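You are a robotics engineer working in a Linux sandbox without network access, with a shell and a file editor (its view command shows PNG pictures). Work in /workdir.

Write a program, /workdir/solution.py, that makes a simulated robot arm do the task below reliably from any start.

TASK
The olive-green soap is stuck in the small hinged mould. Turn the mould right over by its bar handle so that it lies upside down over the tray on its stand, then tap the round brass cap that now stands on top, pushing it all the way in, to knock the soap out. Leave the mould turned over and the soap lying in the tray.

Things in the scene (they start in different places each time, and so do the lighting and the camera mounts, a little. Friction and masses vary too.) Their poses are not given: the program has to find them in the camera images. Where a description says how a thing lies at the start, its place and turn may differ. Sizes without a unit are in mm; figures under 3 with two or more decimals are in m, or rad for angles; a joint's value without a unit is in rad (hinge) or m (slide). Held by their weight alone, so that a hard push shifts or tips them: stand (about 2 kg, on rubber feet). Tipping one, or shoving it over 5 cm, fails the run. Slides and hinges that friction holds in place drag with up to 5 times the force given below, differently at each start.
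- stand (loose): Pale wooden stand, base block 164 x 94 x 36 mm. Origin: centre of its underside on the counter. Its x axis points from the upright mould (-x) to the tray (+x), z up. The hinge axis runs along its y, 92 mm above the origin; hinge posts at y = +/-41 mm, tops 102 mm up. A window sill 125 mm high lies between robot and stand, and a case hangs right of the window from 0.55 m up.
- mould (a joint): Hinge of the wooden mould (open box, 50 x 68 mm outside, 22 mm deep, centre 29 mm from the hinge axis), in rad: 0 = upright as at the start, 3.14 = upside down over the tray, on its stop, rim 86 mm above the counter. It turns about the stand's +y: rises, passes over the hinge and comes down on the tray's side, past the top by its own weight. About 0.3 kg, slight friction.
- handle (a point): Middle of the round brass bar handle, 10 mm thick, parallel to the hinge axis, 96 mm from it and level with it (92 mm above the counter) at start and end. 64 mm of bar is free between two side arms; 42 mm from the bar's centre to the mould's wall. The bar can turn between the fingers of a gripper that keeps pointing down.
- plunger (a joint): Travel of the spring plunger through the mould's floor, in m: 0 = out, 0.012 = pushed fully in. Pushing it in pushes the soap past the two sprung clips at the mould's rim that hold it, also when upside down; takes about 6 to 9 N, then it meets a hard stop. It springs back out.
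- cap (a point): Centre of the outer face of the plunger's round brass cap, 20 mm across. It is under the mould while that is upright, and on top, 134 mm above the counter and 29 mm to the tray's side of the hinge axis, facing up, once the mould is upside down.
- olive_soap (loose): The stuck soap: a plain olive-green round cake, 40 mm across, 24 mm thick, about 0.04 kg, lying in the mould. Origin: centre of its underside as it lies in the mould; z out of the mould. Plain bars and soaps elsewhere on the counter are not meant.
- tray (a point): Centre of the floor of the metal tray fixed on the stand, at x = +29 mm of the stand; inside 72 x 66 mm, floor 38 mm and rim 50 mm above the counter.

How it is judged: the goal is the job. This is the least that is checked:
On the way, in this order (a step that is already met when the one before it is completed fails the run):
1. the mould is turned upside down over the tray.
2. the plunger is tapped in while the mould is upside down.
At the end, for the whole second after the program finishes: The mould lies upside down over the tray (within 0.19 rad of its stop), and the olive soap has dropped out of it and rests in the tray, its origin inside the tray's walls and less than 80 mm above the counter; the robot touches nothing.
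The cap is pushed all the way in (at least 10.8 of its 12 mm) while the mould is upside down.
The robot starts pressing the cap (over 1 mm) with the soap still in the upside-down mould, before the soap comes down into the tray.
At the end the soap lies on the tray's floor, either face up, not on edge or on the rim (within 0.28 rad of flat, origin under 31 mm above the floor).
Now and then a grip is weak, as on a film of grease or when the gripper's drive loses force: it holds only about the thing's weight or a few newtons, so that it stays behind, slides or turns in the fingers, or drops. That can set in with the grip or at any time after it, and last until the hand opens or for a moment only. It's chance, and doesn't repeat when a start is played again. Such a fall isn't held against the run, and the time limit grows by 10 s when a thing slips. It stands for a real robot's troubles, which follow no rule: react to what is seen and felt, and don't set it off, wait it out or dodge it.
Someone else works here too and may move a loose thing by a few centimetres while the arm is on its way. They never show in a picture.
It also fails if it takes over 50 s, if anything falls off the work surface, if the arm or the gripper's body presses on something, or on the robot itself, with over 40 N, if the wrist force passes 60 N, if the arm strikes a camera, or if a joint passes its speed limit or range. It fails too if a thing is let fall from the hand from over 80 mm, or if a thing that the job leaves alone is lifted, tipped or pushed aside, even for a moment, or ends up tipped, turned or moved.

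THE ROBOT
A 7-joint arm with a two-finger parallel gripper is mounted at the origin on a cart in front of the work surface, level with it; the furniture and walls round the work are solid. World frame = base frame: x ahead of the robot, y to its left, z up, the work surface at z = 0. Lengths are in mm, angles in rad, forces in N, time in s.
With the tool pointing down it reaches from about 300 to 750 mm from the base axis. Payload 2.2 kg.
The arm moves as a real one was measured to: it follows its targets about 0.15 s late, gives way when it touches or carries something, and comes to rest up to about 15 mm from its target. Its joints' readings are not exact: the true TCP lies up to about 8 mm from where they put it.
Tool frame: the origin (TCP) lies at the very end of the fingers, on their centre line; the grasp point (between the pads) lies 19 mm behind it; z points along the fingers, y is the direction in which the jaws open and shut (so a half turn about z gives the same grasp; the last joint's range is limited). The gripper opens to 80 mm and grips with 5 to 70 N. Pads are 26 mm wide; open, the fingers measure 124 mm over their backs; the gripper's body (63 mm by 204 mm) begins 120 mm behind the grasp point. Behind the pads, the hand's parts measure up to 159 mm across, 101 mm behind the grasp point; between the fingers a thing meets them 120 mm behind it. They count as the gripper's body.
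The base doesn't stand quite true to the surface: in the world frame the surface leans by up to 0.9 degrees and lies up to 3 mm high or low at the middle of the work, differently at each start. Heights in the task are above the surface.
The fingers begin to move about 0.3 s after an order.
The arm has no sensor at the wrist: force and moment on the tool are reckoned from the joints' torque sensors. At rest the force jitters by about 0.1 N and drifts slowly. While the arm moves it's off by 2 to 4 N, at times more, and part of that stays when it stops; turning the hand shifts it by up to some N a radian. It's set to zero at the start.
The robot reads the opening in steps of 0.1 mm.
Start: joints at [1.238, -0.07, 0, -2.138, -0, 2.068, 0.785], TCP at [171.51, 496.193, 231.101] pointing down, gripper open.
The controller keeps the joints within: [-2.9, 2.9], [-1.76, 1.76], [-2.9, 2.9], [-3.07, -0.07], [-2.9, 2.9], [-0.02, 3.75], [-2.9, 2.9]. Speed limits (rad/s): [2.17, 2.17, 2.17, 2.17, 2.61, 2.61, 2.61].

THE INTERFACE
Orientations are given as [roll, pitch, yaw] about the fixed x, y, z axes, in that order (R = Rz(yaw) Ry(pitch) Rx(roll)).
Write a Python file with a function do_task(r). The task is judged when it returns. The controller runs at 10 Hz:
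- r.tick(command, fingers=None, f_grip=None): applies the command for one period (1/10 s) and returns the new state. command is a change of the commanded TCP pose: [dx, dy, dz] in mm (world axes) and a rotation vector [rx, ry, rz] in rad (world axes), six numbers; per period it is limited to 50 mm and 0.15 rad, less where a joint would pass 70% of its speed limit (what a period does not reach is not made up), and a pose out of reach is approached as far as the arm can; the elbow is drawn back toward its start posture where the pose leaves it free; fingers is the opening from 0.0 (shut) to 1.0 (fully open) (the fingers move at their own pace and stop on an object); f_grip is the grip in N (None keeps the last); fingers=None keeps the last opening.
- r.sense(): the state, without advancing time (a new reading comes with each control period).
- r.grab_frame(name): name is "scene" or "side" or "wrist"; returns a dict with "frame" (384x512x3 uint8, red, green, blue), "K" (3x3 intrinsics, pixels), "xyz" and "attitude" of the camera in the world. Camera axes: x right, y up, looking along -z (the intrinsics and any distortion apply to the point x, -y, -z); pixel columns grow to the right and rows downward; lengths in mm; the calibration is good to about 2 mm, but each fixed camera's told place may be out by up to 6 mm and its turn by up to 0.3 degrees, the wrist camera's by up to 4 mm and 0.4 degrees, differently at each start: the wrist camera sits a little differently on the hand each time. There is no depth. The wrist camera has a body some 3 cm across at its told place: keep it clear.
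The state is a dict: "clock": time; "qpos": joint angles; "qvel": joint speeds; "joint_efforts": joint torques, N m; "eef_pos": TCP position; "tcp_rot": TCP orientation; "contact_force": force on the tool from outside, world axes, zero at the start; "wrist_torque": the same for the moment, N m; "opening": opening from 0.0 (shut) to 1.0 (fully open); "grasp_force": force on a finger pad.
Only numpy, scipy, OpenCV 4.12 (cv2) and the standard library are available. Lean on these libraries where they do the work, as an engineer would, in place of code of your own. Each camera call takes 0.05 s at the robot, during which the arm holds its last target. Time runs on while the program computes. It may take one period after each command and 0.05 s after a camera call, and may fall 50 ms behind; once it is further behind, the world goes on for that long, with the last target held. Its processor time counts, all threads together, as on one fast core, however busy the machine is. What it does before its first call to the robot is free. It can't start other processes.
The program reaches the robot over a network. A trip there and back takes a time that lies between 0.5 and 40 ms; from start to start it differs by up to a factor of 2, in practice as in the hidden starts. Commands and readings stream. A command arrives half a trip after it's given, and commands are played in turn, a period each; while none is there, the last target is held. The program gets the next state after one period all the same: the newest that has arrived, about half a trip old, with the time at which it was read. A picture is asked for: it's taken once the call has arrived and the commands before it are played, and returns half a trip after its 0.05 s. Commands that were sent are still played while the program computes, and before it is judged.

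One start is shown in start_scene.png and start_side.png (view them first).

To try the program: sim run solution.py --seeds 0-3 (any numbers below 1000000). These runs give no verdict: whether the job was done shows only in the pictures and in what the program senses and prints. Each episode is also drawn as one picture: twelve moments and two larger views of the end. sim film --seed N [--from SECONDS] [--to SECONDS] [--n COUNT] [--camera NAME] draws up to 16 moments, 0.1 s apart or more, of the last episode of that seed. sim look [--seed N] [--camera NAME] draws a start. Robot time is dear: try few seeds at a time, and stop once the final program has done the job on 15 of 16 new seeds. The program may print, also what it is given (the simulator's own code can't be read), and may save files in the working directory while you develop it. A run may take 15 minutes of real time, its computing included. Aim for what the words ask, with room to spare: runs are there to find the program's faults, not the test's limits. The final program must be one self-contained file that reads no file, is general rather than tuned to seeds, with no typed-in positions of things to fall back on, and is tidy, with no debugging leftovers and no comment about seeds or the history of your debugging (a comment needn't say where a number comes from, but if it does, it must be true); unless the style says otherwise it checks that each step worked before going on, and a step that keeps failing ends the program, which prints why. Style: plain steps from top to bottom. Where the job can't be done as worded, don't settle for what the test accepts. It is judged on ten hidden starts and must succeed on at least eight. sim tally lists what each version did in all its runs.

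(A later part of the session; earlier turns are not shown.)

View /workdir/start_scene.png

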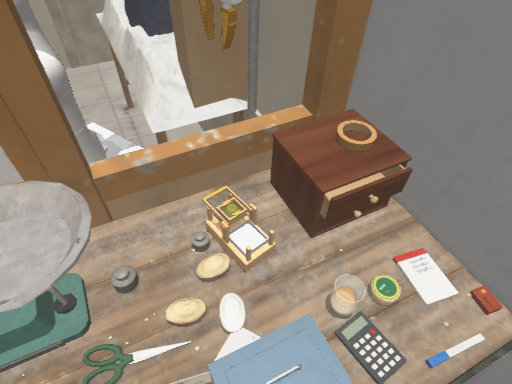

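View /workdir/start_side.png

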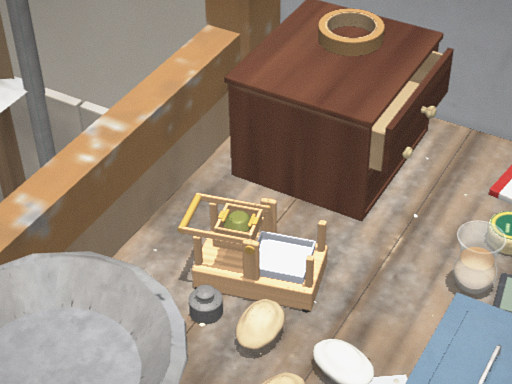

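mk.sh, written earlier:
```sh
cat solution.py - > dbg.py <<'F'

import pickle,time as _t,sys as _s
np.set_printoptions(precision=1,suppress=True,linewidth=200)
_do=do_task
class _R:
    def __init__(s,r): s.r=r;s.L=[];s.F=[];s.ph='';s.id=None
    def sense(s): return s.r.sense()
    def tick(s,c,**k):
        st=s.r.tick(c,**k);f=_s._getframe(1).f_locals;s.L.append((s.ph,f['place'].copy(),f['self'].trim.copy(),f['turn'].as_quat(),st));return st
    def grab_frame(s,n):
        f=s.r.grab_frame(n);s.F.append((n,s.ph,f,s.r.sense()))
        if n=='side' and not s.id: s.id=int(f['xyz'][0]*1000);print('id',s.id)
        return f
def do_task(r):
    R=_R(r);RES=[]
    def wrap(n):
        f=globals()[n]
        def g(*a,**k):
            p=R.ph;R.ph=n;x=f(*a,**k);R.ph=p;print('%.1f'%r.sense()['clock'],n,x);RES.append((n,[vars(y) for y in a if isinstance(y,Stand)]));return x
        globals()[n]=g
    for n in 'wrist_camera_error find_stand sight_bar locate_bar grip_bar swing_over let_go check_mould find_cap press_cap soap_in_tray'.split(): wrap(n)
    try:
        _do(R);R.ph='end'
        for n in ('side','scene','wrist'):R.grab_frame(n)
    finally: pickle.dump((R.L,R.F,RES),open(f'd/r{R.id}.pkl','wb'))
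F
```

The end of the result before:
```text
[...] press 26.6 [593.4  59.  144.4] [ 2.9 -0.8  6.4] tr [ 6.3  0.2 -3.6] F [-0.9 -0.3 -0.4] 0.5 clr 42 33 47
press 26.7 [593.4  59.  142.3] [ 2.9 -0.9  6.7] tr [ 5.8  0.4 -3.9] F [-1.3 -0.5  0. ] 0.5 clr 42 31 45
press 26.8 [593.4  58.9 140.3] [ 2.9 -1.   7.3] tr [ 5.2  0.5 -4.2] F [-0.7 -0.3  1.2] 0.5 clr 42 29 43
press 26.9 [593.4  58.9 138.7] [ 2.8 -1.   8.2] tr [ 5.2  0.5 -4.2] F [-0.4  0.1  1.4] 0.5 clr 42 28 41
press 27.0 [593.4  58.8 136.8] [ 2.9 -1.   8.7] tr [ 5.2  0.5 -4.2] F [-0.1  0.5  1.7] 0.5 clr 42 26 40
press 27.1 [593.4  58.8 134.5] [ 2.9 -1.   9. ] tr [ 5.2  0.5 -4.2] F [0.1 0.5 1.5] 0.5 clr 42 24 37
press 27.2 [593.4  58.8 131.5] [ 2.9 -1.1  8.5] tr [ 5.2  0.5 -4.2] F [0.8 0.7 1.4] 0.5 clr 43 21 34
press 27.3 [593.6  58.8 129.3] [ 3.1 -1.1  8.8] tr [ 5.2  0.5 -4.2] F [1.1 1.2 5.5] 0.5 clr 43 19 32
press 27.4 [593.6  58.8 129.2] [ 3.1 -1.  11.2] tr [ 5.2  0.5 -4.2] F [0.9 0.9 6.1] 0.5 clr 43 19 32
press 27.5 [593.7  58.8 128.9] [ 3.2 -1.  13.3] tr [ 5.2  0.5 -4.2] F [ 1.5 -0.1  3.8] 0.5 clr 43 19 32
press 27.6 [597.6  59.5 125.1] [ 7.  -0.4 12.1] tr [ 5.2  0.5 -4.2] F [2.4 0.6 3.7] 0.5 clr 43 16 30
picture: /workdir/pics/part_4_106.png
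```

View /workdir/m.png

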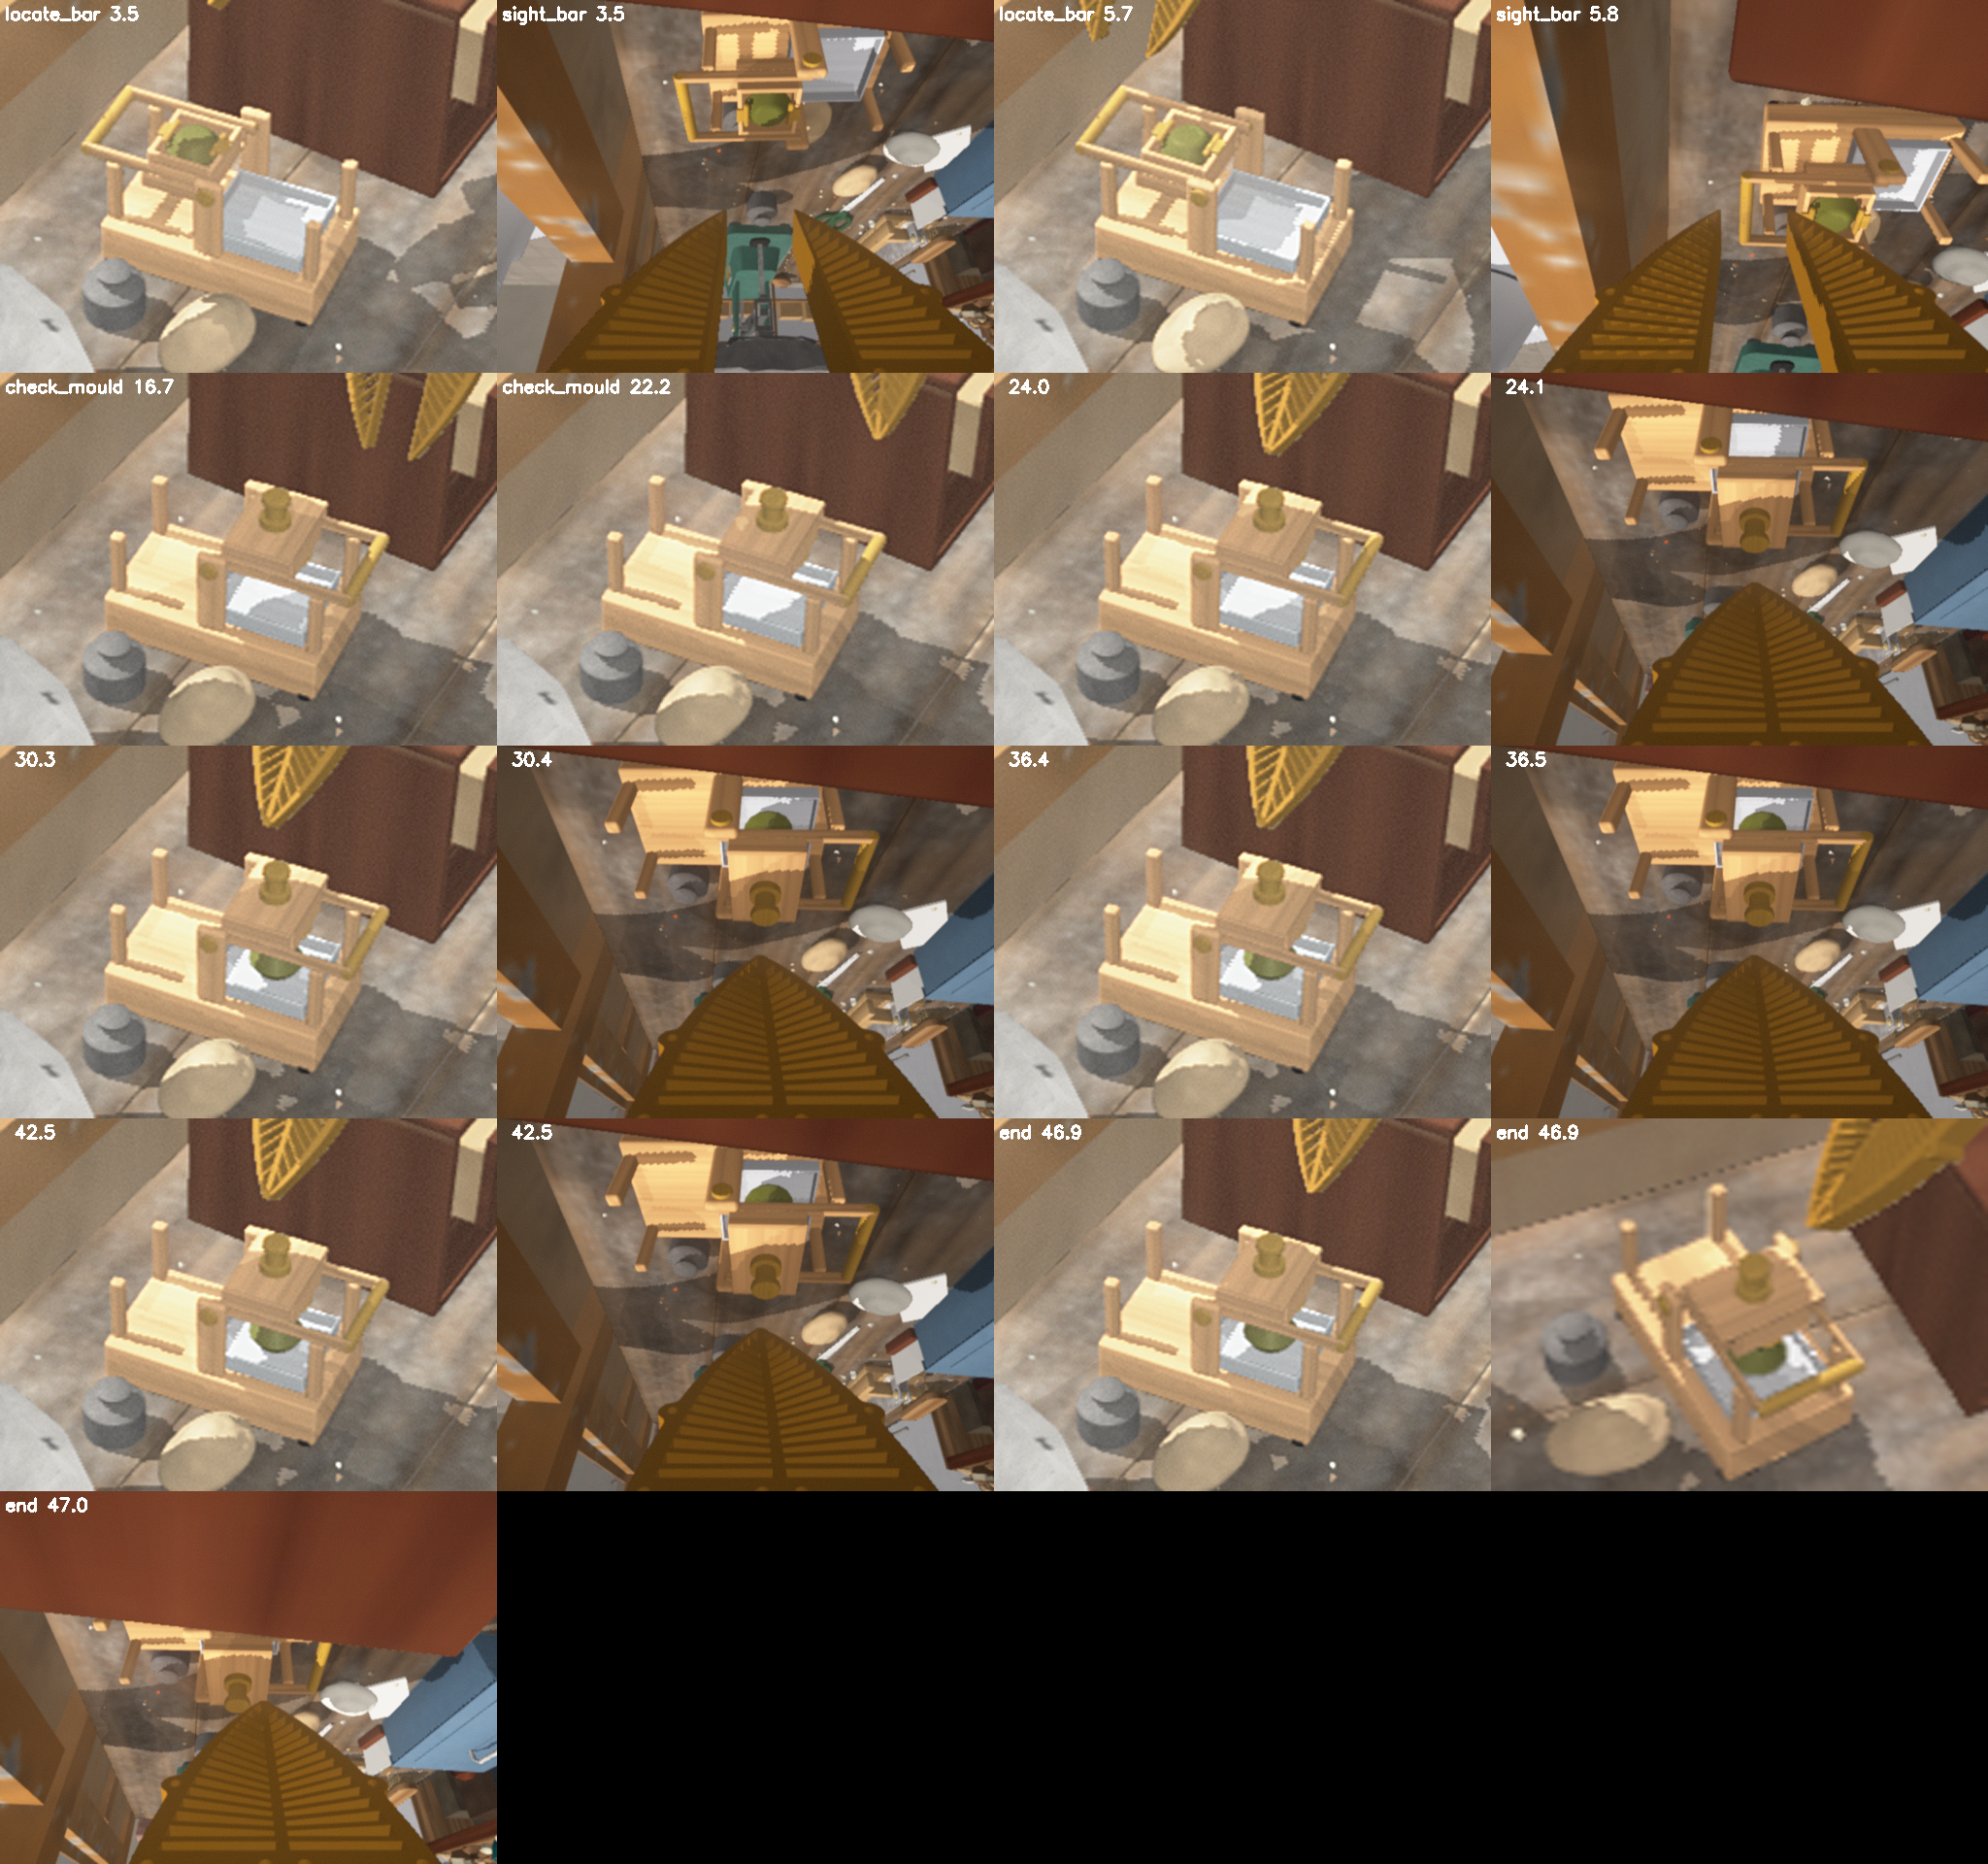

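```bash
cd /workdir && cat -n solution.py
```

```bash
cd /workdir && cat ed.py mk.sh v.py cl.py t2.py; sim tally | tail -30
```

```text
     1	"""Turn the soap mould over by its bar handle, then press its cap to knock the soap out.
     2	
     3	The side camera finds the stand, tells how far the mould is turned and sees the soap in the
     4	tray. The wrist camera places the bar and the cap relative to the fingers. With the hand
     5	upright the elbow would hit the right window post, so the hand works leaning to the left.
     6	Lengths are in mm, angles in rad, forces in N.
     7	"""
     8	from dataclasses import dataclass
     9	from itertools import product
    10	
    11	import cv2
    12	import numpy as np
    13	from scipy.interpolate import interp1d
    14	from scipy.optimize import Bounds, minimize
    15	from scipy.spatial.transform import Rotation, Slerp
    16	
    17	UP = np.array([0.0, 0.0, 1.0])
    18	PERIOD = 0.1
    19	TRIES = 4
    20	
    21	# The stand, in its own frame.
    22	HINGE = np.array([0.0, 0.0, 92.0])
    23	SOAP_IN_MOULD = np.array([-29.0, 0.0, 96.0])
    24	SOAP_IN_TRAY = np.array([29.0, 0.0, 56.0])
    25	CAP = np.array([29.0, 0.0, 134.0])
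    26	SIDE_ARMS = np.array([[76.0, 35.0, 96.0], [76.0, -35.0, 96.0]])     # their tops, on the stop
    27	OVERHEAD = np.array([-40.0, 25.0, 225.0])
    28	HANDLE_RADIUS = 96.0
    29	BAR_LENGTH = 76.0
    30	BAR_FREE_LENGTH = 64.0
    31	PLUNGER_TRAVEL = 12.0
    32	LET_GO_ANGLE = np.radians(164)      # any lower, the wrist camera comes near the drawer box
    33	NEARLY_OVER = np.radians(142)
    34	
    35	# The hand, in the tool frame.
    36	GRASP_POINT = np.array([0.0, 0.0, -17.0])
    37	TIP_CORNER = np.array([12.5, 0.0, 0.0])     # the fingertips' lowest corner as the hand leans
    38	FULL_OPENING = 80.0
    39	WORK_OPENING = 40.0
    40	NARROW_OPENING = 30.0
    41	BAR_GRIP = 16.0
    42	SHUT_GRIP = 40.0
    43	
    44	# Keep-out boxes round the fixed furniture, in the window's frame: inward, leftward, up.
    45	# The case's box reaches well below the case, lest the elbow get caught beneath it.
    46	WINDOW = Rotation.from_euler("z", np.radians(-30.7))
    47	KEEP_OUT = np.array([[[160, -200, 0], [253, 37, 1500]],        # right post
    48	                     [[224, -200, 400], [360, 76, 1500]],      # hanging case
    49	                     [[160, 0, 0], [230, 700, 128]],           # sill
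    50	                     [[315, 475, 0], [570, 760, 181]]])        # drawer box
    51	# Balls (x, y, z, radius) that cover the hand, in the tool frame, and the right side of the
    52	# elbow, in a frame on the elbow joint that runs outward, rightward and up.
    53	HAND_BALLS = np.array([[80, -8, -185, 25]]
    54	                      + [[20, y, -151, 18] for y in range(-90, 91, 18)]
    55	                      + [[6, s * y, z, 14] for s in (-1, 1)
    56	                         for y, z in ((27, -45), (34, -60), (40, -75), (44, -90), (44, -120))])
    57	ELBOW_BALLS = np.array([[0, 53, 0, 60], [60, 14, 30, 56], [120, -4, 30, 56], [175, -4, 30, 56]])
    58	USUAL_LEAN = np.radians([33, 3])    # to the left, back
    59	LEAST_LEAN = np.radians([14, 0])
    60	MOST_LEAN = np.radians([47, 25])
    61	BACK_BY_MOULD = np.radians(10)      # further back, the fingers lean on the upturned mould
    62	
    63	
    64	class Failure(Exception):
    65	    """A step could not be done."""
    66	
    67	
    68	@dataclass
    69	class Stand:
    70	    origin: np.ndarray
    71	    yaw: float
    72	
    73	    @property
    74	    def turn(self):
    75	        return Rotation.from_euler("z", self.yaw)
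    76	
    77	    def world(self, local):
    78	        return self.origin + self.turn.apply(local)
    79	
    80	    def local(self, world):
    81	        return self.turn.inv().apply(world - self.origin)
    82	
    83	    def shifted(self, shift):
    84	        return Stand(self.world(shift), self.yaw)
    85	
    86	
    87	def unit(vectors):
    88	    return vectors / np.linalg.norm(vectors, axis=-1, keepdims=True)
    89	
    90	
    91	def stand_with(local, world, yaw):
    92	    """The stand whose point `local` lies at `world`."""
    93	    return Stand(world - Rotation.from_euler("z", yaw).apply(local), yaw)
    94	
    95	
    96	def handle(angle):
    97	    """The bar's middle in the stand's frame, at a given angle of the mould."""
    98	    return HINGE + HANDLE_RADIUS * np.array([-np.cos(angle), 0.0, np.sin(angle)])
    99	
   100	
   101	# ---------------------------------------------------------------- seeing
   102	
   103	class View:
   104	    """A picture with its camera's pose, and two colour measures that shade hardly alters."""
   105	
   106	    def __init__(self, shot):
   107	        self.K = shot["K"]
   108	        self.place = np.array(shot["xyz"], float)
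   109	        self.axes = Rotation.from_euler("xyz", shot["attitude"]).as_matrix() * [1, -1, -1]
   110	        red, green, blue = cv2.split(np.log(shot["frame"].astype(np.float32) + 4))
   111	        self.yellow = 2 * green - red - blue    # high on brass, olive soap and the fingers
   112	        self.green = green - red
   113	
   114	    def ray(self, pixel):
   115	        return self.axes @ np.linalg.solve(self.K, [pixel[0], pixel[1], 1.0])
   116	
   117	    def at_height(self, pixel, z):
   118	        ray = self.ray(pixel)
   119	        return self.place + ray * (z - self.place[2]) / ray[2]
   120	
   121	    def olive(self, greener):
   122	        """Mask of what is yellower than most of the picture, and greener by the given amount."""
   123	        yellow, green = (cv2.GaussianBlur(c, (0, 0), 1) for c in (self.yellow, self.green))
   124	        return np.uint8((yellow > np.median(yellow) + 0.2) & (green > np.median(green) + greener))
   125	
   126	    def from_above(self, image, stand, centre, reach):
   127	        """Map the level plane round `centre` in the stand's frame, at 1 mm a pixel."""
   128	        corner = stand.world(centre - [reach, reach, 0]) - self.place
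   129	        plane = np.column_stack([stand.turn.as_matrix()[:, :2], corner])
   130	        return cv2.warpPerspective(image, self.K @ self.axes.T @ plane, (2 * reach + 1,) * 2,
   131	                                   flags=cv2.INTER_LINEAR | cv2.WARP_INVERSE_MAP,
   132	                                   borderMode=cv2.BORDER_REPLICATE)
   133	
   134	
   135	def blob_at(mask, seed):
   136	    """The (x, y) pixels of the blob that holds the pixel `seed`."""
   137	    labels = cv2.connectedComponents(mask.astype(np.uint8))[1]
   138	    return np.argwhere(mask & (labels == labels[seed[1], seed[0]]))[:, ::-1]
   139	
   140	
   141	@dataclass
   142	class Bar:
   143	    middle: np.ndarray
   144	    length: float
   145	    yaw: float
   146	
   147	    @property
   148	    def whole(self):
   149	        return BAR_FREE_LENGTH - 9 < self.length < BAR_LENGTH + 9
   150	
   151	
   152	def find_bar(view, stand, angle, slack):
   153	    """The clearest narrow brass stripe within `slack` of where the bar should be, or None."""
   154	    border = 60
   155	    centre, reach = handle(angle), slack + border
   156	    top = cv2.GaussianBlur(view.from_above(view.yellow, stand, centre, reach), (0, 0), 1)
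   157	    narrow = cv2.morphologyEx(np.minimum(top, 0.6), cv2.MORPH_TOPHAT, np.ones((1, 19)))
   158	    _, contrast, _, peak = cv2.minMaxLoc(cv2.blur(narrow, (7, 55))[border:-border, border:-border])
   159	    mask = cv2.morphologyEx(np.uint8(narrow > contrast / 2), cv2.MORPH_OPEN, np.ones((5, 5)))
   160	    points = blob_at(mask > 0, np.add(peak, border)).astype(np.float32) - reach
   161	    if contrast < 0.13 or len(points) < 200 or abs(points).max() == reach:
   162	        return None
   163	    shaft = points[abs(points[:, 1] - points[:, 1].mean()) < 0.42 * np.ptp(points[:, 1])]
   164	    dx, dy, x, y = cv2.fitLine(shaft, cv2.DIST_L2, 0, 0.01, 0.01).ravel()
   165	    along = np.array([dx, dy]) * np.sign(dy)
   166	    if np.std(points @ [-dy, dx]) > 3.9:    # too broad for the bar
   167	        return None
   168	    right, left = np.percentile((points - [x, y]) @ along, [1, 99])
   169	    # The near end can be hidden by a side arm or the drawer box, so go by the far one.
   170	    to_middle = right + BAR_LENGTH / 2 if stand.local(view.place)[1] > 0 else left - BAR_LENGTH / 2
   171	    middle = stand.world(centre + np.append([x, y] + to_middle * along, 0))
   172	    return Bar(middle, left - right, stand.yaw - np.arctan2(along[0], along[1]))
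   173	
   174	
   175	def see_stand(view, guess, angle, search=50):
   176	    """The stand within `search` of `guess`, if its whole bar is seen at the mould's `angle`."""
   177	    steps = range(-search, search + 1, 25)
   178	    for offset in sorted(product(steps, steps, [0]), key=np.linalg.norm):
   179	        bar = find_bar(view, guess.shifted(offset), angle, 14)
   180	        bar = bar and find_bar(view, stand_with(handle(angle), bar.middle, bar.yaw), angle, 12)
   181	        if bar and bar.whole and abs(bar.yaw - guess.yaw) < 0.3:
   182	            return stand_with(handle(angle), bar.middle, bar.yaw)
   183	    return None
   184	
   185	
   186	def see_angle(view, stand):
   187	    """The mould's angle on a stand whose place is known, or None."""
   188	    angles = np.linspace(0, np.pi, 181)
   189	    circle = stand.world([handle(angle) for angle in angles]) - view.place
   190	    fits = []
   191	    for angle in angles[::6]:
   192	        bar = find_bar(view, stand, angle, 10)
   193	        if bar and bar.whole and abs(bar.yaw - stand.yaw) < 0.12:
   194	            miss = np.linalg.norm(np.cross(circle, unit(bar.middle - view.place)), axis=1)
   195	            if miss.min() < 16:
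   196	                fits.append((miss.min(), angles[miss.argmin()]))
   197	    return min(fits)[1] if fits else None
   198	
   199	
   200	def find_cap(view, stand):
   201	    """The centre of the brass disc round where the cap should be, or None."""
   202	    reach = 40
   203	    top = cv2.GaussianBlur(view.from_above(view.yellow, stand, CAP, reach), (0, 0), 1)
   204	    radius = np.hypot(*np.mgrid[-17:18, -17:18])
   205	    disc, ring = radius <= 10, (radius >= 13) & (radius <= 17)
   206	    match = cv2.matchTemplate(top, np.float32(disc / disc.sum() - ring / ring.sum()), cv2.TM_CCORR)
   207	    _, contrast, _, corner = cv2.minMaxLoc(match)
   208	    x, y = np.add(corner, 17)
   209	    points = blob_at(top > top[y - 5:y + 6, x - 5:x + 6].mean() - contrast / 2, (x, y)) - reach
   210	    if contrast < 0.08 or not 200 < len(points) < 1400:
   211	        return None
   212	    far_edge = np.percentile(points[:, 1], 0.5)     # the near edge merges with the cap's side
   213	    face = points[points[:, 1] < far_edge + 15]
   214	    return stand.world(CAP + [face[:, 0].mean(), far_edge + 9.5, 0])
   215	
   216	
   217	def soap_in_tray(view, stand):
   218	    tray = view.from_above(view.olive(greener=-0.03), stand, SOAP_IN_TRAY, 30)
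   219	    return tray[:36].sum() > 50         # the mould hides the tray's far half
   220	
   221	
   222	def wrist_camera_error(view, state):
   223	    """How far the wrist camera sits beside its told place, in the tool frame, judged by where it
   224	    sees the open fingertips. Zero if they can't be made out."""
   225	    mask = np.uint8(cv2.GaussianBlur(view.yellow, (0, 0), 1) > 0.27)
   226	    count, labels, stats, _ = cv2.connectedComponentsWithStats(mask)
   227	    if count < 3:
   228	        return np.zeros(3)
   229	    tips = []
   230	    for finger in np.argsort(stats[1:, cv2.CC_STAT_AREA])[-2:] + 1:
   231	        row = stats[finger, cv2.CC_STAT_TOP]
   232	        tips.append([np.nonzero(labels[row:row + 3] == finger)[1].mean(), row])
   233	    tool = Rotation.from_euler("xyz", state["tcp_rot"])
   234	    expected = state["eef_pos"] + tool.apply(TIP_CORNER) - view.place
   235	    ray = unit(view.ray(np.mean(tips, axis=0)))
   236	    error = tool.inv().apply(expected - ray * (ray @ expected))
   237	    return error if np.linalg.norm(error) < 8 else np.zeros(3)
   238	
   239	
   240	# ---------------------------------------------------------------- choosing the hand's lean
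   241	
   242	def leaning(stand, lean):
   243	    """The tool's orientation: jaws across the bar, leaning (to the left, back)."""
   244	    tilt = Rotation.from_euler("xy", -np.asarray(lean))
   245	    return stand.turn * tilt * Rotation.from_euler("xz", [np.pi, np.pi / 2])
   246	
   247	
   248	def elbow_frames(tcp, tool_z):
   249	    """For each tool pose, with the arm in an upright plane: the elbow's place and axes, and
   250	    the reach that is left to spare."""
   251	    shoulder, upper_arm, forearm, wrist_offset, hand = 333 * UP, 326.6, 392.8, 88, 312
   252	    last_joint = tcp - hand * tool_z
   253	    elbow = shoulder + upper_arm * UP
   254	    for _ in range(3):
   255	        reach = last_joint - elbow
   256	        wrist = last_joint - wrist_offset * unit(np.cross(tool_z, np.cross(reach, tool_z)))
   257	        span = np.linalg.norm(wrist - shoulder, axis=1, keepdims=True)
   258	        bend = np.clip((upper_arm ** 2 + span ** 2 - forearm ** 2) / (2 * upper_arm * span), -1, 1)
   259	        rise = np.arcsin((wrist - shoulder)[:, 2:] / span) + np.arccos(bend)
   260	        outward = unit(wrist * [1, 1, 0])
   261	        elbow = shoulder + upper_arm * (np.cos(rise) * outward + np.sin(rise) * UP)
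   262	    axes = np.stack(np.broadcast_arrays(outward, np.cross(outward, UP), UP), axis=2)
   263	    return elbow, axes, upper_arm + forearm - span[:, 0]
   264	
   265	
   266	def clearance(places, axes, balls):
   267	    """For each frame, the least gap between its balls and each keep-out box."""
   268	    centres = (places[:, None] + balls[:, :3] @ axes.transpose(0, 2, 1)) @ WINDOW.as_matrix()
   269	    out = np.maximum(KEEP_OUT[:, 0] - centres[:, :, None], centres[:, :, None] - KEEP_OUT[:, 1])
   270	    distance = np.linalg.norm(np.maximum(out, 0), axis=3) + np.minimum(out.max(axis=3), 0)
   271	    return (distance - balls[:, 3:]).min(axis=1)
   272	
   273	
   274	def crowding(stand, points, leans):
   275	    """For each place of the grasp point and lean, a cost that grows as room or reach runs out."""
   276	    axes = leaning(stand, leans).as_matrix()
   277	    tcp = stand.world(points) - axes @ GRASP_POINT
   278	    elbow, elbow_axes, spare_reach = elbow_frames(tcp, axes[:, :, 2])
   279	    gaps = np.column_stack([clearance(tcp - stand.origin * UP, axes, HAND_BALLS),
   280	                            clearance(elbow, elbow_axes, ELBOW_BALLS), spare_reach - 5])
   281	    return np.exp(-gaps / 10).sum(axis=1) + (leans - USUAL_LEAN) ** 2 @ [0.8, 0.5]
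   282	
   283	
   284	def plan_leans(stand, points, first=None, last=None, last_back=MOST_LEAN[1]):
   285	    """A smoothly changing lean for each place of the grasp point, that keeps the elbow and the
   286	    hand clear of the furniture. The first and the last lean may be given."""
   287	    count, delta = len(points), 1e-4
< truncated lines 288-360 >
...ot"]).inv() * self.due[1]
   361	        self.lean_trim = np.clip(self.lean_trim + 0.15 * twist.as_rotvec()[1], -0.06, 0.06)
   362	        if not self.in_contact:
   363	            self.trim = np.clip(self.trim + 0.18 * (self.due[0] - self.state["eef_pos"]), -18, 18)
   364	        self.sent, self.due = target, (self.wanted, self.turn)
   365	        self.wanted, self.turn = place, turn
   366	
   367	    def hold(self, periods=1):
   368	        for _ in range(periods):
   369	            self.step(self.wanted, self.turn)
   370	
   371	    def set_fingers(self, opening, grip):
   372	        self.step(self.wanted, self.turn, fingers=opening / FULL_OPENING, f_grip=grip)
   373	
   374	    def travel(self, poses, speed):
   375	        """Move through the poses, easing in and out; yields after each period."""
   376	        places = np.array([self.wanted] + [place for place, _ in poses])
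   377	        turns = Rotation.concatenate([self.turn] + [turn for _, turn in poses])
   378	        legs = np.hypot(np.linalg.norm(np.diff(places, axis=0), axis=1),
   379	                        300 * (turns[1:] * turns[:-1].inv()).magnitude())
   380	        marks = np.append(0, np.cumsum(legs + 1e-6))
   381	        pace = np.convolve(np.ones(int(marks[-1] / speed / PERIOD) + 1), np.ones(4))
   382	        stations = np.minimum(marks[-1] * np.cumsum(pace) / pace.sum(), marks[-1])
   383	        for place, turn in zip(interp1d(marks, places, axis=0)(stations),
   384	                               Slerp(marks, turns)(stations)):
   385	            self.step(place, turn)
   386	            yield
   387	
   388	    def move(self, poses, speed):
   389	        for _ in self.travel(poses, speed):
   390	            pass
   391	
   392	    def go_to(self, stand, point, lean, speed=180):
   393	        """Take the grasp point straight to a point of the stand; `lean` may be left open (None)."""
   394	        start = stand.local(self.grasp_point)
   395	        points = np.linspace(start, point, int(np.linalg.norm(point - start) / 20) + 2)
   396	        x, y, z = (stand.turn.inv() * self.turn).apply(-UP)
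   397	        leans = plan_leans(stand, points, first=[np.arcsin(y), np.arctan2(-x, z)], last=lean)
   398	        self.move([pose(stand, *way) for way in zip(points[1:], leans[1:])], speed)
   399	
   400	    def settle(self):
   401	        """Wait until the arm rests where it is wanted."""
   402	        self.hold(3)
   403	        for _ in range(7):
   404	            if np.linalg.norm(self.wanted - self.state["eef_pos"]) < 2:
   405	                break
   406	            self.hold()
   407	
   408	    def push_down(self, expected, force, lowest):
   409	        """Move down until the TCP meets `force` or passes the height `lowest`; contact is
   410	        awaited from the height `expected`. Returns the height at which it is stopped, or None."""
   411	        unloaded = self.force
   412	        while self.state["eef_pos"][2] > lowest and self.wanted[2] > lowest - 40:
   413	            load = (self.force - unloaded)[2]
   414	            self.in_contact |= load > 4 or self.state["eef_pos"][2] < expected + 3
   415	            if load > force:
   416	                self.hold(3)
   417	                return self.state["eef_pos"][2]
   418	            self.step(self.wanted - 2.5 * UP, self.turn)
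   419	        return None
   420	
   421	    def draw_back(self, stand, distance):
   422	        """Move out of contact: along the fingers, only a little more steeply."""
   423	        away = distance * unit(0.3 * UP - self.turn.apply(UP))
   424	        self.go_to(stand, stand.local(self.grasp_point + away), None, speed=130)
   425	        self.in_contact = False
   426	
   427	    def give_way(self, force, directions, slack):
   428	        """Trim the command to ease any force beyond `slack` along the given directions."""
   429	        for direction in directions:
   430	            load = force @ direction
   431	            self.trim += direction * np.clip(0.15 * (load - np.clip(load, -slack, slack)), -2, 2)
   432	
   433	
   434	# ---------------------------------------------------------------- the steps
   435	
   436	def find_stand(arm):
   437	    """Find the olive soap that has the brass bar beside it."""
   438	    for _ in range(TRIES):
   439	        view = arm.look("side")
   440	        _, _, stats, centres = cv2.connectedComponentsWithStats(view.olive(greener=0.04))
   441	        for blob in np.argsort(-stats[1:, cv2.CC_STAT_AREA])[:6] + 1:
   442	            soap = view.at_height(centres[blob], SOAP_IN_MOULD[2])
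   443	            for yaw in np.radians(sorted(range(-180, 180, 15), key=abs)):
   444	                stand = see_stand(view, stand_with(SOAP_IN_MOULD, soap, yaw), 0, search=0)
   445	                if stand and np.linalg.norm(stand.world(SOAP_IN_MOULD) - soap) < 18:
   446	                    return stand
   447	    raise Failure("the mould with the olive soap is not to be seen")
   448	
   449	
   450	def look_again(arm, seen, angle):
   451	    """The stand as the side camera now sees it, and whether it has been moved."""
   452	    now = see_stand(arm.look("side"), seen, angle) or seen
   453	    points = [handle(angle), HINGE]
   454	    tolerance = 10 if np.sin(angle) < 0.1 else 20       # off the stops, the angle is less sure
   455	    moved = np.linalg.norm(now.world(points) - seen.world(points), axis=1).max() > tolerance
   456	    if moved:
   457	        print("the stand has been moved")
   458	    return (now, True) if moved else (seen, False)
   459	
   460	
   461	def check_mould(arm, seen):
   462	    """The stand as the side camera now sees it, and the mould's angle."""
   463	    for _ in range(TRIES):
   464	        view = arm.look("side")
   465	        angle = see_angle(view, seen)
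   466	        if angle is not None:
   467	            return seen, angle
   468	        for stop in (0, np.pi):
   469	            now = see_stand(view, seen, stop)
   470	            if now:
   471	                return now, stop
   472	        arm.draw_back(seen, 20)     # the fingers may be spoiling the view
   473	    raise Failure("the mould's handle is not to be seen")
   474	
   475	
   476	def sight_bar(arm, seen, shift, slack):
   477	    """The shift from the side view's stand to where the wrist camera has it, or None."""
   478	    bar = find_bar(arm.look("wrist"), seen.shifted(shift), 0, slack)
   479	    return None if bar is None else seen.local(bar.middle) - handle(0)
   480	
   481	
   482	def hover_over_bar(arm, seen, shift, angle):
   483	    """Point the fingers at the bar from a short way off, following the stand if it's moved."""
   484	    for _ in range(TRIES):
   485	        stand = seen.shifted(shift)
   486	        lean = plan_swing(stand, angle)[1][0]
   487	        back_off = (stand.turn.inv() * leaning(stand, lean)).apply([0, 0, -70])
   488	        arm.go_to(stand, handle(angle) + back_off, lean)
   489	        arm.settle()
   490	        seen, moved = look_again(arm, seen, angle)
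   491	        if not moved:
   492	            return seen
   493	    raise Failure("the stand does not keep still")
   494	
   495	
   496	def locate_bar(arm, seen):
   497	    """Sight the bar from overhead and then from close by. Returns the stand in the side view,
   498	    and the shift from there to where it lies for the arm."""
   499	    for _ in range(TRIES):
   500	        arm.go_to(seen, OVERHEAD, plan_leans(seen, [OVERHEAD])[0], speed=250)
   501	        arm.hold(3)
   502	        seen, _ = look_again(arm, seen, 0)
   503	        shift = sight_bar(arm, seen, np.zeros(3), slack=35)
   504	        if shift is None:
   505	            seen = find_stand(arm)
   506	            continue
   507	        seen = hover_over_bar(arm, seen, shift, 0)
   508	        shift = sight_bar(arm, seen, shift, slack=14)
   509	        if shift is not None:
   510	            return seen, shift
   511	    raise Failure("the wrist camera could not place the bar")
   512	
   513	
   514	def holds_bar(arm):
   515	    return 3.5 < arm.opening < 15
   516	
   517	
   518	def grip_bar(arm, place, turn):
   519	    """Come down round the bar and close on it; False if something is in the way or it's missed."""
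   520	    unloaded = arm.force
   521	    arm.set_fingers(NARROW_OPENING, BAR_GRIP)
   522	    for _ in arm.travel([(place - turn.apply([0, 0, 42]), turn), (place, turn)], 70):
   523	        if np.linalg.norm(arm.force - unloaded) > 9:
   524	            return False
   525	    arm.settle()
   526	    unloaded = arm.force
   527	    arm.in_contact = True
   528	    arm.set_fingers(0, BAR_GRIP)
   529	    for _ in range(8):
   530	        arm.give_way(arm.force - unloaded, [turn.apply([0, 1, 0])], slack=1.5)
   531	        arm.hold()
   532	    return holds_bar(arm)
   533	
   534	
   535	def swing_over(arm, stand, poses, unloaded):
   536	    """Carry the bar round the hinge until it is a little above its stop, or slips out."""
   537	    across = stand.turn.apply([0, 1, 0])
   538	    for _ in arm.travel(poses, 80):
   539	        load = arm.force - unloaded
   540	        if not holds_bar(arm) or np.linalg.norm(load) > 22:
   541	            print("the mould jams" if holds_bar(arm) else "the bar has slipped out")
   542	            return
   543	        spoke = arm.state["eef_pos"] + arm.turn.apply(GRASP_POINT) - stand.world(HINGE)
   544	        arm.give_way(load, [unit(spoke), across], slack=3)
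   545	    arm.hold(2)
   546	
   547	
   548	def let_go(arm, stand):
   549	    """Open a little, and draw the fingers back from the bar before they open further."""
   550	    arm.set_fingers(NARROW_OPENING, BAR_GRIP)
   551	    arm.hold(5)
   552	    arm.draw_back(stand, 80)
   553	    arm.set_fingers(WORK_OPENING, BAR_GRIP)
   554	    arm.hold(2)
   555	
   556	
   557	def turn_mould(arm, seen):
   558	    """Turn the mould over by its bar, taking hold again wherever a slip has left it. Returns
   559	    what locate_bar does, and the angle reached."""
   560	    seen, shift = locate_bar(arm, seen)
   561	    angle = 0
   562	    for _ in range(TRIES):
   563	        stand, unloaded = seen.shifted(shift), arm.force
   564	        poses = [pose(stand, *way) for way in zip(*plan_swing(stand, angle))]
   565	        gripped = grip_bar(arm, *poses[0])
   566	        if gripped:
   567	            swing_over(arm, stand, poses[1:], unloaded)
   568	            let_go(arm, stand)
   569	            seen, angle = check_mould(arm, seen)
   570	        else:
   571	            print("missed the bar")
   572	            let_go(arm, stand)
   573	        if angle > NEARLY_OVER:
   574	            return seen, shift, angle
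   575	        if gripped or angle > 0:
   576	            seen = hover_over_bar(arm, seen, shift, angle)
   577	        else:
   578	            seen, shift = locate_bar(arm, seen)
   579	    raise Failure("the mould could not be turned over")
   580	
   581	
   582	def seat_mould(arm, seen, shift, angle):
   583	    """Friction may hold the mould short of its stop: push it home by an arm of the handle.
   584	    Returns the stand in the side view, and the shift with its height corrected by the touch."""
   585	    arm.set_fingers(0, SHUT_GRIP)
   586	    for _ in range(TRIES):
   587	        stand = seen.shifted(shift)
   588	        points = SIDE_ARMS + [0, 7, 15]
   589	        leans = np.vstack([plan_leans(stand, [point], last_back=BACK_BY_MOULD) for point in points])
   590	        roomier = np.argmin(crowding(stand, points, leans))
   591	        side_arm, lean = SIDE_ARMS[roomier], leans[roomier]
   592	        home, turn = pose(stand, side_arm, lean, np.zeros(3))
   593	        raised = side_arm[0] * np.tan(np.pi - angle)
   594	        arm.go_to(stand, stand.local(home + (raised + 22) * UP + turn.apply(GRASP_POINT)), lean)
   595	        arm.settle()
   596	        stopped = arm.push_down(home[2] + raised, force=12, lowest=home[2] - 10)
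   597	        arm.draw_back(stand, 105 if stopped is None else 85)
   598	        arm.hold(2)
   599	        if stopped is None:
   600	            print("missed the handle's arm")
   601	            seen, _ = look_again(arm, seen, angle)
   602	            continue
   603	        seen, angle = check_mould(arm, seen)
   604	        if stopped < home[2] + 5 or angle > np.pi - 0.1:
   605	            # A wrong height also puts the slanting fingertips off to one side, which about
   606	            # doubles the difference that is felt.
   607	            return seen, shift + 0.5 * (stopped - home[2]) * UP
   608	        if angle < NEARLY_OVER:
   609	            break
   610	    raise Failure("the mould does not come down on its stop")
   611	
   612	
   613	def press_cap(arm, stand, lean, force):
   614	    """Push the cap down to its hard stop with the shut fingertips; True if it went all the way."""
   615	    # Aim a little left of the middle: the fingertips can only slide off on the right.
   616	    touch, turn = pose(stand, CAP + [0, 3, 0], lean, TIP_CORNER)
   617	    pushed_in = touch[2] - PLUNGER_TRAVEL
   618	    arm.move([(touch + 20 * UP, turn)], 60)
   619	    arm.settle()
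   620	    stopped = arm.push_down(touch[2], force, lowest=pushed_in - 8)
   621	    arm.draw_back(stand, 75)
   622	    return stopped is not None and abs(stopped - pushed_in) < 7
   623	
   624	
   625	def knock_out_soap(arm, seen, shift):
   626	    force = 15
   627	    for _ in range(TRIES):
   628	        stand = seen.shifted(shift)
   629	        lean = plan_leans(stand, [CAP + 20 * UP])[0]
   630	        arm.go_to(stand, CAP + 55 * UP, lean)
   631	        arm.settle()
   632	        seen, moved = look_again(arm, seen, np.pi)
   633	        if moved:
   634	            continue
   635	        cap = find_cap(arm.look("wrist"), stand)
   636	        if cap is None:
   637	            print("the cap is not to be seen")
   638	            continue
   639	        pushed_in = press_cap(arm, stand_with(CAP, cap, stand.yaw), lean, force)
   640	        if pushed_in and soap_in_tray(arm.look("side"), seen):
   641	            return seen
   642	        print("the soap is not in the tray" if pushed_in else "the cap did not go all the way in")
   643	        force = 24
   644	    raise Failure("the soap could not be knocked out")
   645	
   646	
   647	def do_task(r):
   648	    arm = Arm(r)
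   649	    try:
   650	        seen = find_stand(arm)
   651	        arm.set_fingers(WORK_OPENING, BAR_GRIP)
   652	        seen, shift, angle = turn_mould(arm, seen)
   653	        seen, shift = seat_mould(arm, seen, shift, angle)
   654	        seen = knock_out_soap(arm, seen, shift)
   655	        if check_mould(arm, seen)[1] < np.pi - 0.12:
   656	            raise Failure("the mould has not stayed on its stop")
   657	        print("done: the mould is turned over and the soap lies in the tray")
   658	    except Failure as failure:
   659	        print("stopped:", failure)
```

```text
import re
class Ed:
    def __init__(s): s.t=open('solution.py').read()
    def r(s,a,b):
        assert s.t.count(a)==1,(s.t.count(a),a); s.t=s.t.replace(a,b)
    def span(s,a,z,b):
        i=s.t.index(a);j=s.t.index(z,i); s.t=s.t[:i]+b+s.t[j:]
    def save(s): open('solution.py','w').write(s.t)
cat solution.py - > dbg.py <<'F'

import pickle,time as _t,sys as _s
np.set_printoptions(precision=1,suppress=True,linewidth=200)
_do=do_task
class _R:
    def __init__(s,r): s.r=r;s.L=[];s.F=[];s.ph='';s.id=None
    def sense(s): return s.r.sense()
    def tick(s,c,**k):
        st=s.r.tick(c,**k);f=_s._getframe(1).f_locals;s.L.append((s.ph,f['place'].copy(),f['self'].trim.copy(),f['turn'].as_quat(),st));return st
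    def grab_frame(s,n):
        f=s.r.grab_frame(n);s.F.append((n,s.ph,f,s.r.sense()))
        if n=='side' and not s.id: s.id=int(f['xyz'][0]*1000);print('id',s.id)
        return f
Stand.__repr__=lambda s:f'{s.origin}@{np.degrees(s.yaw):.1f}'
def do_task(r):
    R=_R(r);RES=[]
    def wrap(n):
        f=globals()[n]
        def g(*a,**k):
            p=R.ph;R.ph=n;x=f(*a,**k);R.ph=p;print('%.1f'%r.sense()['clock'],n,x);RES.append((n,[vars(y) for y in a if isinstance(y,Stand)]));return x
        globals()[n]=g
    for n in 'wrist_camera_error find_stand sight_bar locate_bar grip_bar swing_over let_go check_mould seat_mould find_cap press_cap soap_in_tray'.split(): wrap(n)
    pd=Arm.push_down
    def p2(s,expected,force,lowest):
        x=pd(s,expected,force,lowest);print('  push exp %.1f low %.1f stop'%(expected,lowest),x,'xy',s.state['eef_pos']-s.wanted,s.force);return x
    Arm.push_down=p2
    try:
        _do(R);R.ph='end'
        for n in ('side','scene','wrist'):R.grab_frame(n)
    finally: pickle.dump((R.L,R.F,RES),open(f'd/r{R.id}.pkl','wb'))
F
from u import *
import sys,clr,c5,solution as S
np.set_printoptions(precision=1,suppress=True,linewidth=200)
clr.CASE[:]=S.WINDOW.apply([[224,78,0],[355,78,0],[355,-50,0],[224,-50,0]])[:,:2]
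L,F,RES=pickle.load(open(f'd/r{sys.argv[1]}.pkl','rb'))
for ph,p,tr,q,s in L:
    if ph in sys.argv[2:]:
        R=Ro.from_euler('xyz',s['tcp_rot']);print(ph[:5],'%.1f'%s['clock'],s['eef_pos'],s['eef_pos']-p,'tr',tr,'F',s['contact_force'],'%.1f'%(s['opening']*80),'clr %.0f %.0f %.0f'%(clr.clear(s['qpos']).min(),*c5.hand(s['eef_pos'],R)))
im=[]
for n,ph,f,s in F:
    x=f['frame'][...,::-1].copy()
    if n=='side':x=cv2.resize(x[110:302,130:386],None,fx=2,fy=2,interpolation=cv2.INTER_CUBIC)
    if n=='scene':x=cv2.resize(x[160:256,200:328],None,fx=4,fy=4,interpolation=cv2.INTER_CUBIC)
    cv2.putText(x,f'{ph} {s["clock"]:.1f}',(5,20),0,.6,(255,255,255),2);im.append(x)
im=im[2:];im+=[im[0]*0]*(-len(im)%4)
cv2.imwrite('m.png',np.vstack([np.hstack(im[i:i+4]) for i in range(0,len(im),4)]))
from u import *
import sys,clr,t2,os
for fn in sorted(glob.glob('d/r*.pkl'),key=os.path.getmtime)[-int(sys.argv[1]):]:
    L,F,RES=pickle.load(open(fn,'rb'));z=0
    C=np.array([[*t2.elb(s['qpos']),*t2.hand(s['eef_pos']-z,Ro.from_euler('xyz',s['tcp_rot']))] for *_,s in L])
    print(fn,[(round(C[i,k]),L[i][0][:4],round(L[i][4]['clock'],1)) for k,i in enumerate(C.argmin(0))],max(np.linalg.norm(s['contact_force']) for ph,*_,s in L if ph in('swing_over','grip_bar','let_go')).round(1))
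from fake import *
import clr,solution as S,sys,time
from multiprocessing import Pool
clr.CASE[:]=S.WINDOW.apply([[224,78,0],[355,78,0],[355,-50,0],[224,-50,0]])[:,:2]
FING=np.array([[x,s*y,z] for x in (-13,13) for s in (-1,1) for y,z in ((23,0),(37,-30),(44,-45),(51,-60),(57,-75),(61,-90),(61,-120))]);FING[:,1]-=5*np.sign(FING[:,1])
BODY=np.array([[32,y,z] for y in np.linspace(-102,102,15) for z in (-139,-170,-200)])
def sd(d): return (np.linalg.norm(np.maximum(d,0),axis=1)+np.minimum(d.max(1),0)).min()
def boxd(P):
    n,a,z=S.WINDOW.inv().apply(np.atleast_2d(P)).T;return min(sd(np.c_[477-a,z-179,np.maximum(318-n,n-570)]),sd(np.c_[z-125,np.maximum(160-n,n-228)]))
hand=lambda p,R:(boxd(p+R.apply([80,-8,-185]))-15,boxd(p+R.apply(BODY)),boxd(p+R.apply(FING)))
def elb(q):
    T=fk(q)[3];c=S.WINDOW.inv().apply(T[:3,3]+60*T[:3,2])
    d=lambda n0,n1,a,z:np.linalg.norm([max(n0-c[0],c[0]-n1,0),max(c[1]-a,0),max(z-c[2],0)])-60
    return d(164,253,35,0),d(224,350,76,550)
def job(a):
    st=S.Stand(np.array([a[0],a[1],0.]),np.radians(a[2]));r=Fake([0,1,1,1,1,1,0],.05)
    tk=r.tick;r.tick=lambda c,**k:tk(c)
    S.View=lambda x:0;S.wrist_camera_error=lambda *a:0;S.holds_bar=lambda a:True;S.Arm.look=lambda *a:0
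    S.Arm.in_contact=property(lambda s:True,lambda s,v:None)
    arm=S.Arm(r);marks=[0];m=lambda:marks.append(len(r.H))
    S.sight_bar=lambda *a,**k:(m(),np.zeros(3))[1];S.look_again=lambda a,s,t:(s,False)
    S.check_mould=lambda a,s:(m(),(s,2.77))[1];S.find_cap=lambda v,s:s.world(S.CAP);S.soap_in_tray=lambda *a:True
    def pd(s,expected,force,lowest):
        s.move([(np.r_[s.wanted[:2],lowest+10],s.turn)],25);return lowest+10
    S.Arm.push_down=pd
    x=S.turn_mould(arm,st);x=S.seat_mould(arm,*x);S.knock_out_soap(arm,*x);m()
    C=np.array([[*elb(q),*hand(p,Ro.from_matrix(fk(q)[-1][:3,:3]))] for t,p,q in r.H])
    return C.min(0),f'{a} '+'|'.join('%3.0f %3.0f,%3.0f %3.0f %3.0f'%tuple(C[i:j].min(0)) for i,j in zip(marks,marks[1:]))+' '+' '.join('%d/%d'%tuple(np.degrees(l)) for l in [S.plan_leans(st,[S.OVERHEAD])[0],*S.plan_swing(st,0)[1][::5]])
if __name__=='__main__':
    g=np.random.default_rng(1);P=S.WINDOW.apply(np.c_[g.uniform(368,520,120),g.uniform(295,410,120),np.zeros(120)])
    R=Pool(4).map(job,[(int(p[0]),int(p[1]),int(g.uniform(-32,-14))) for p in P]);C=np.array([r[0] for r in R])
    print(np.percentile(C,[0,5,25,50],axis=0))
    for k in range(5):
        for i in np.argsort(C[:,k])[:3]:print(k,R[i][1])
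versions 1-2: 2 runs
version 3, p2.py: 1 runs, on seeds 0; peak wrist force 0 N, highest fall 0 mm, largest shift of a thing to be left alone 0 mm
version 4, p0.py: 9 runs, on seeds 1-8,20; peak wrist force 0 N, highest fall 0 mm, largest shift of a thing to be left alone 0 mm
version 5, p3.py: 1 runs, on seeds 0; peak wrist force 5 N, highest fall 0 mm, largest shift of a thing to be left alone 0 mm
version 6, dbg.py: 1 runs, on seeds 0; peak wrist force 23 N, highest fall 30 mm, largest shift of a thing to be left alone 0 mm
version 7, dbg.py: 4 runs, on seeds 0-3; peak wrist force 24 N, highest fall 21 mm, largest shift of a thing to be left alone 0 mm
version 8, dbg.py: 6 runs, on seeds 4-9; peak wrist force 28 N, highest fall 23 mm, largest shift of a thing to be left alone 0 mm
version 9, dbg2.py: 3 runs, on seeds 0,2,8; peak wrist force 19 N, highest fall 22 mm, largest shift of a thing to be left alone 0 mm
version 10, dbg.py: 6 runs, on seeds 10-15; peak wrist force 19 N, highest fall 24 mm, largest shift of a thing to be left alone 0 mm
version 11, dbg.py: 6 runs, on seeds 16-21; peak wrist force 18 N, highest fall 21 mm, largest shift of a thing to be left alone 0 mm
version 12, dbg.py: 4 runs, on seeds 8,14,20,22; peak wrist force 19 N, highest fall 22 mm, largest shift of a thing to be left alone 0 mm
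version 13, solution.py as it stands: 8 runs, on seeds 100-107; peak wrist force 20 N, highest fall 22 mm, largest shift of a thing to be left alone 0 mm
version 14, dbg.py: 2 runs, on seeds 104,106; peak wrist force 16 N, highest fall 15 mm, largest shift of a thing to be left alone 0 mm
```

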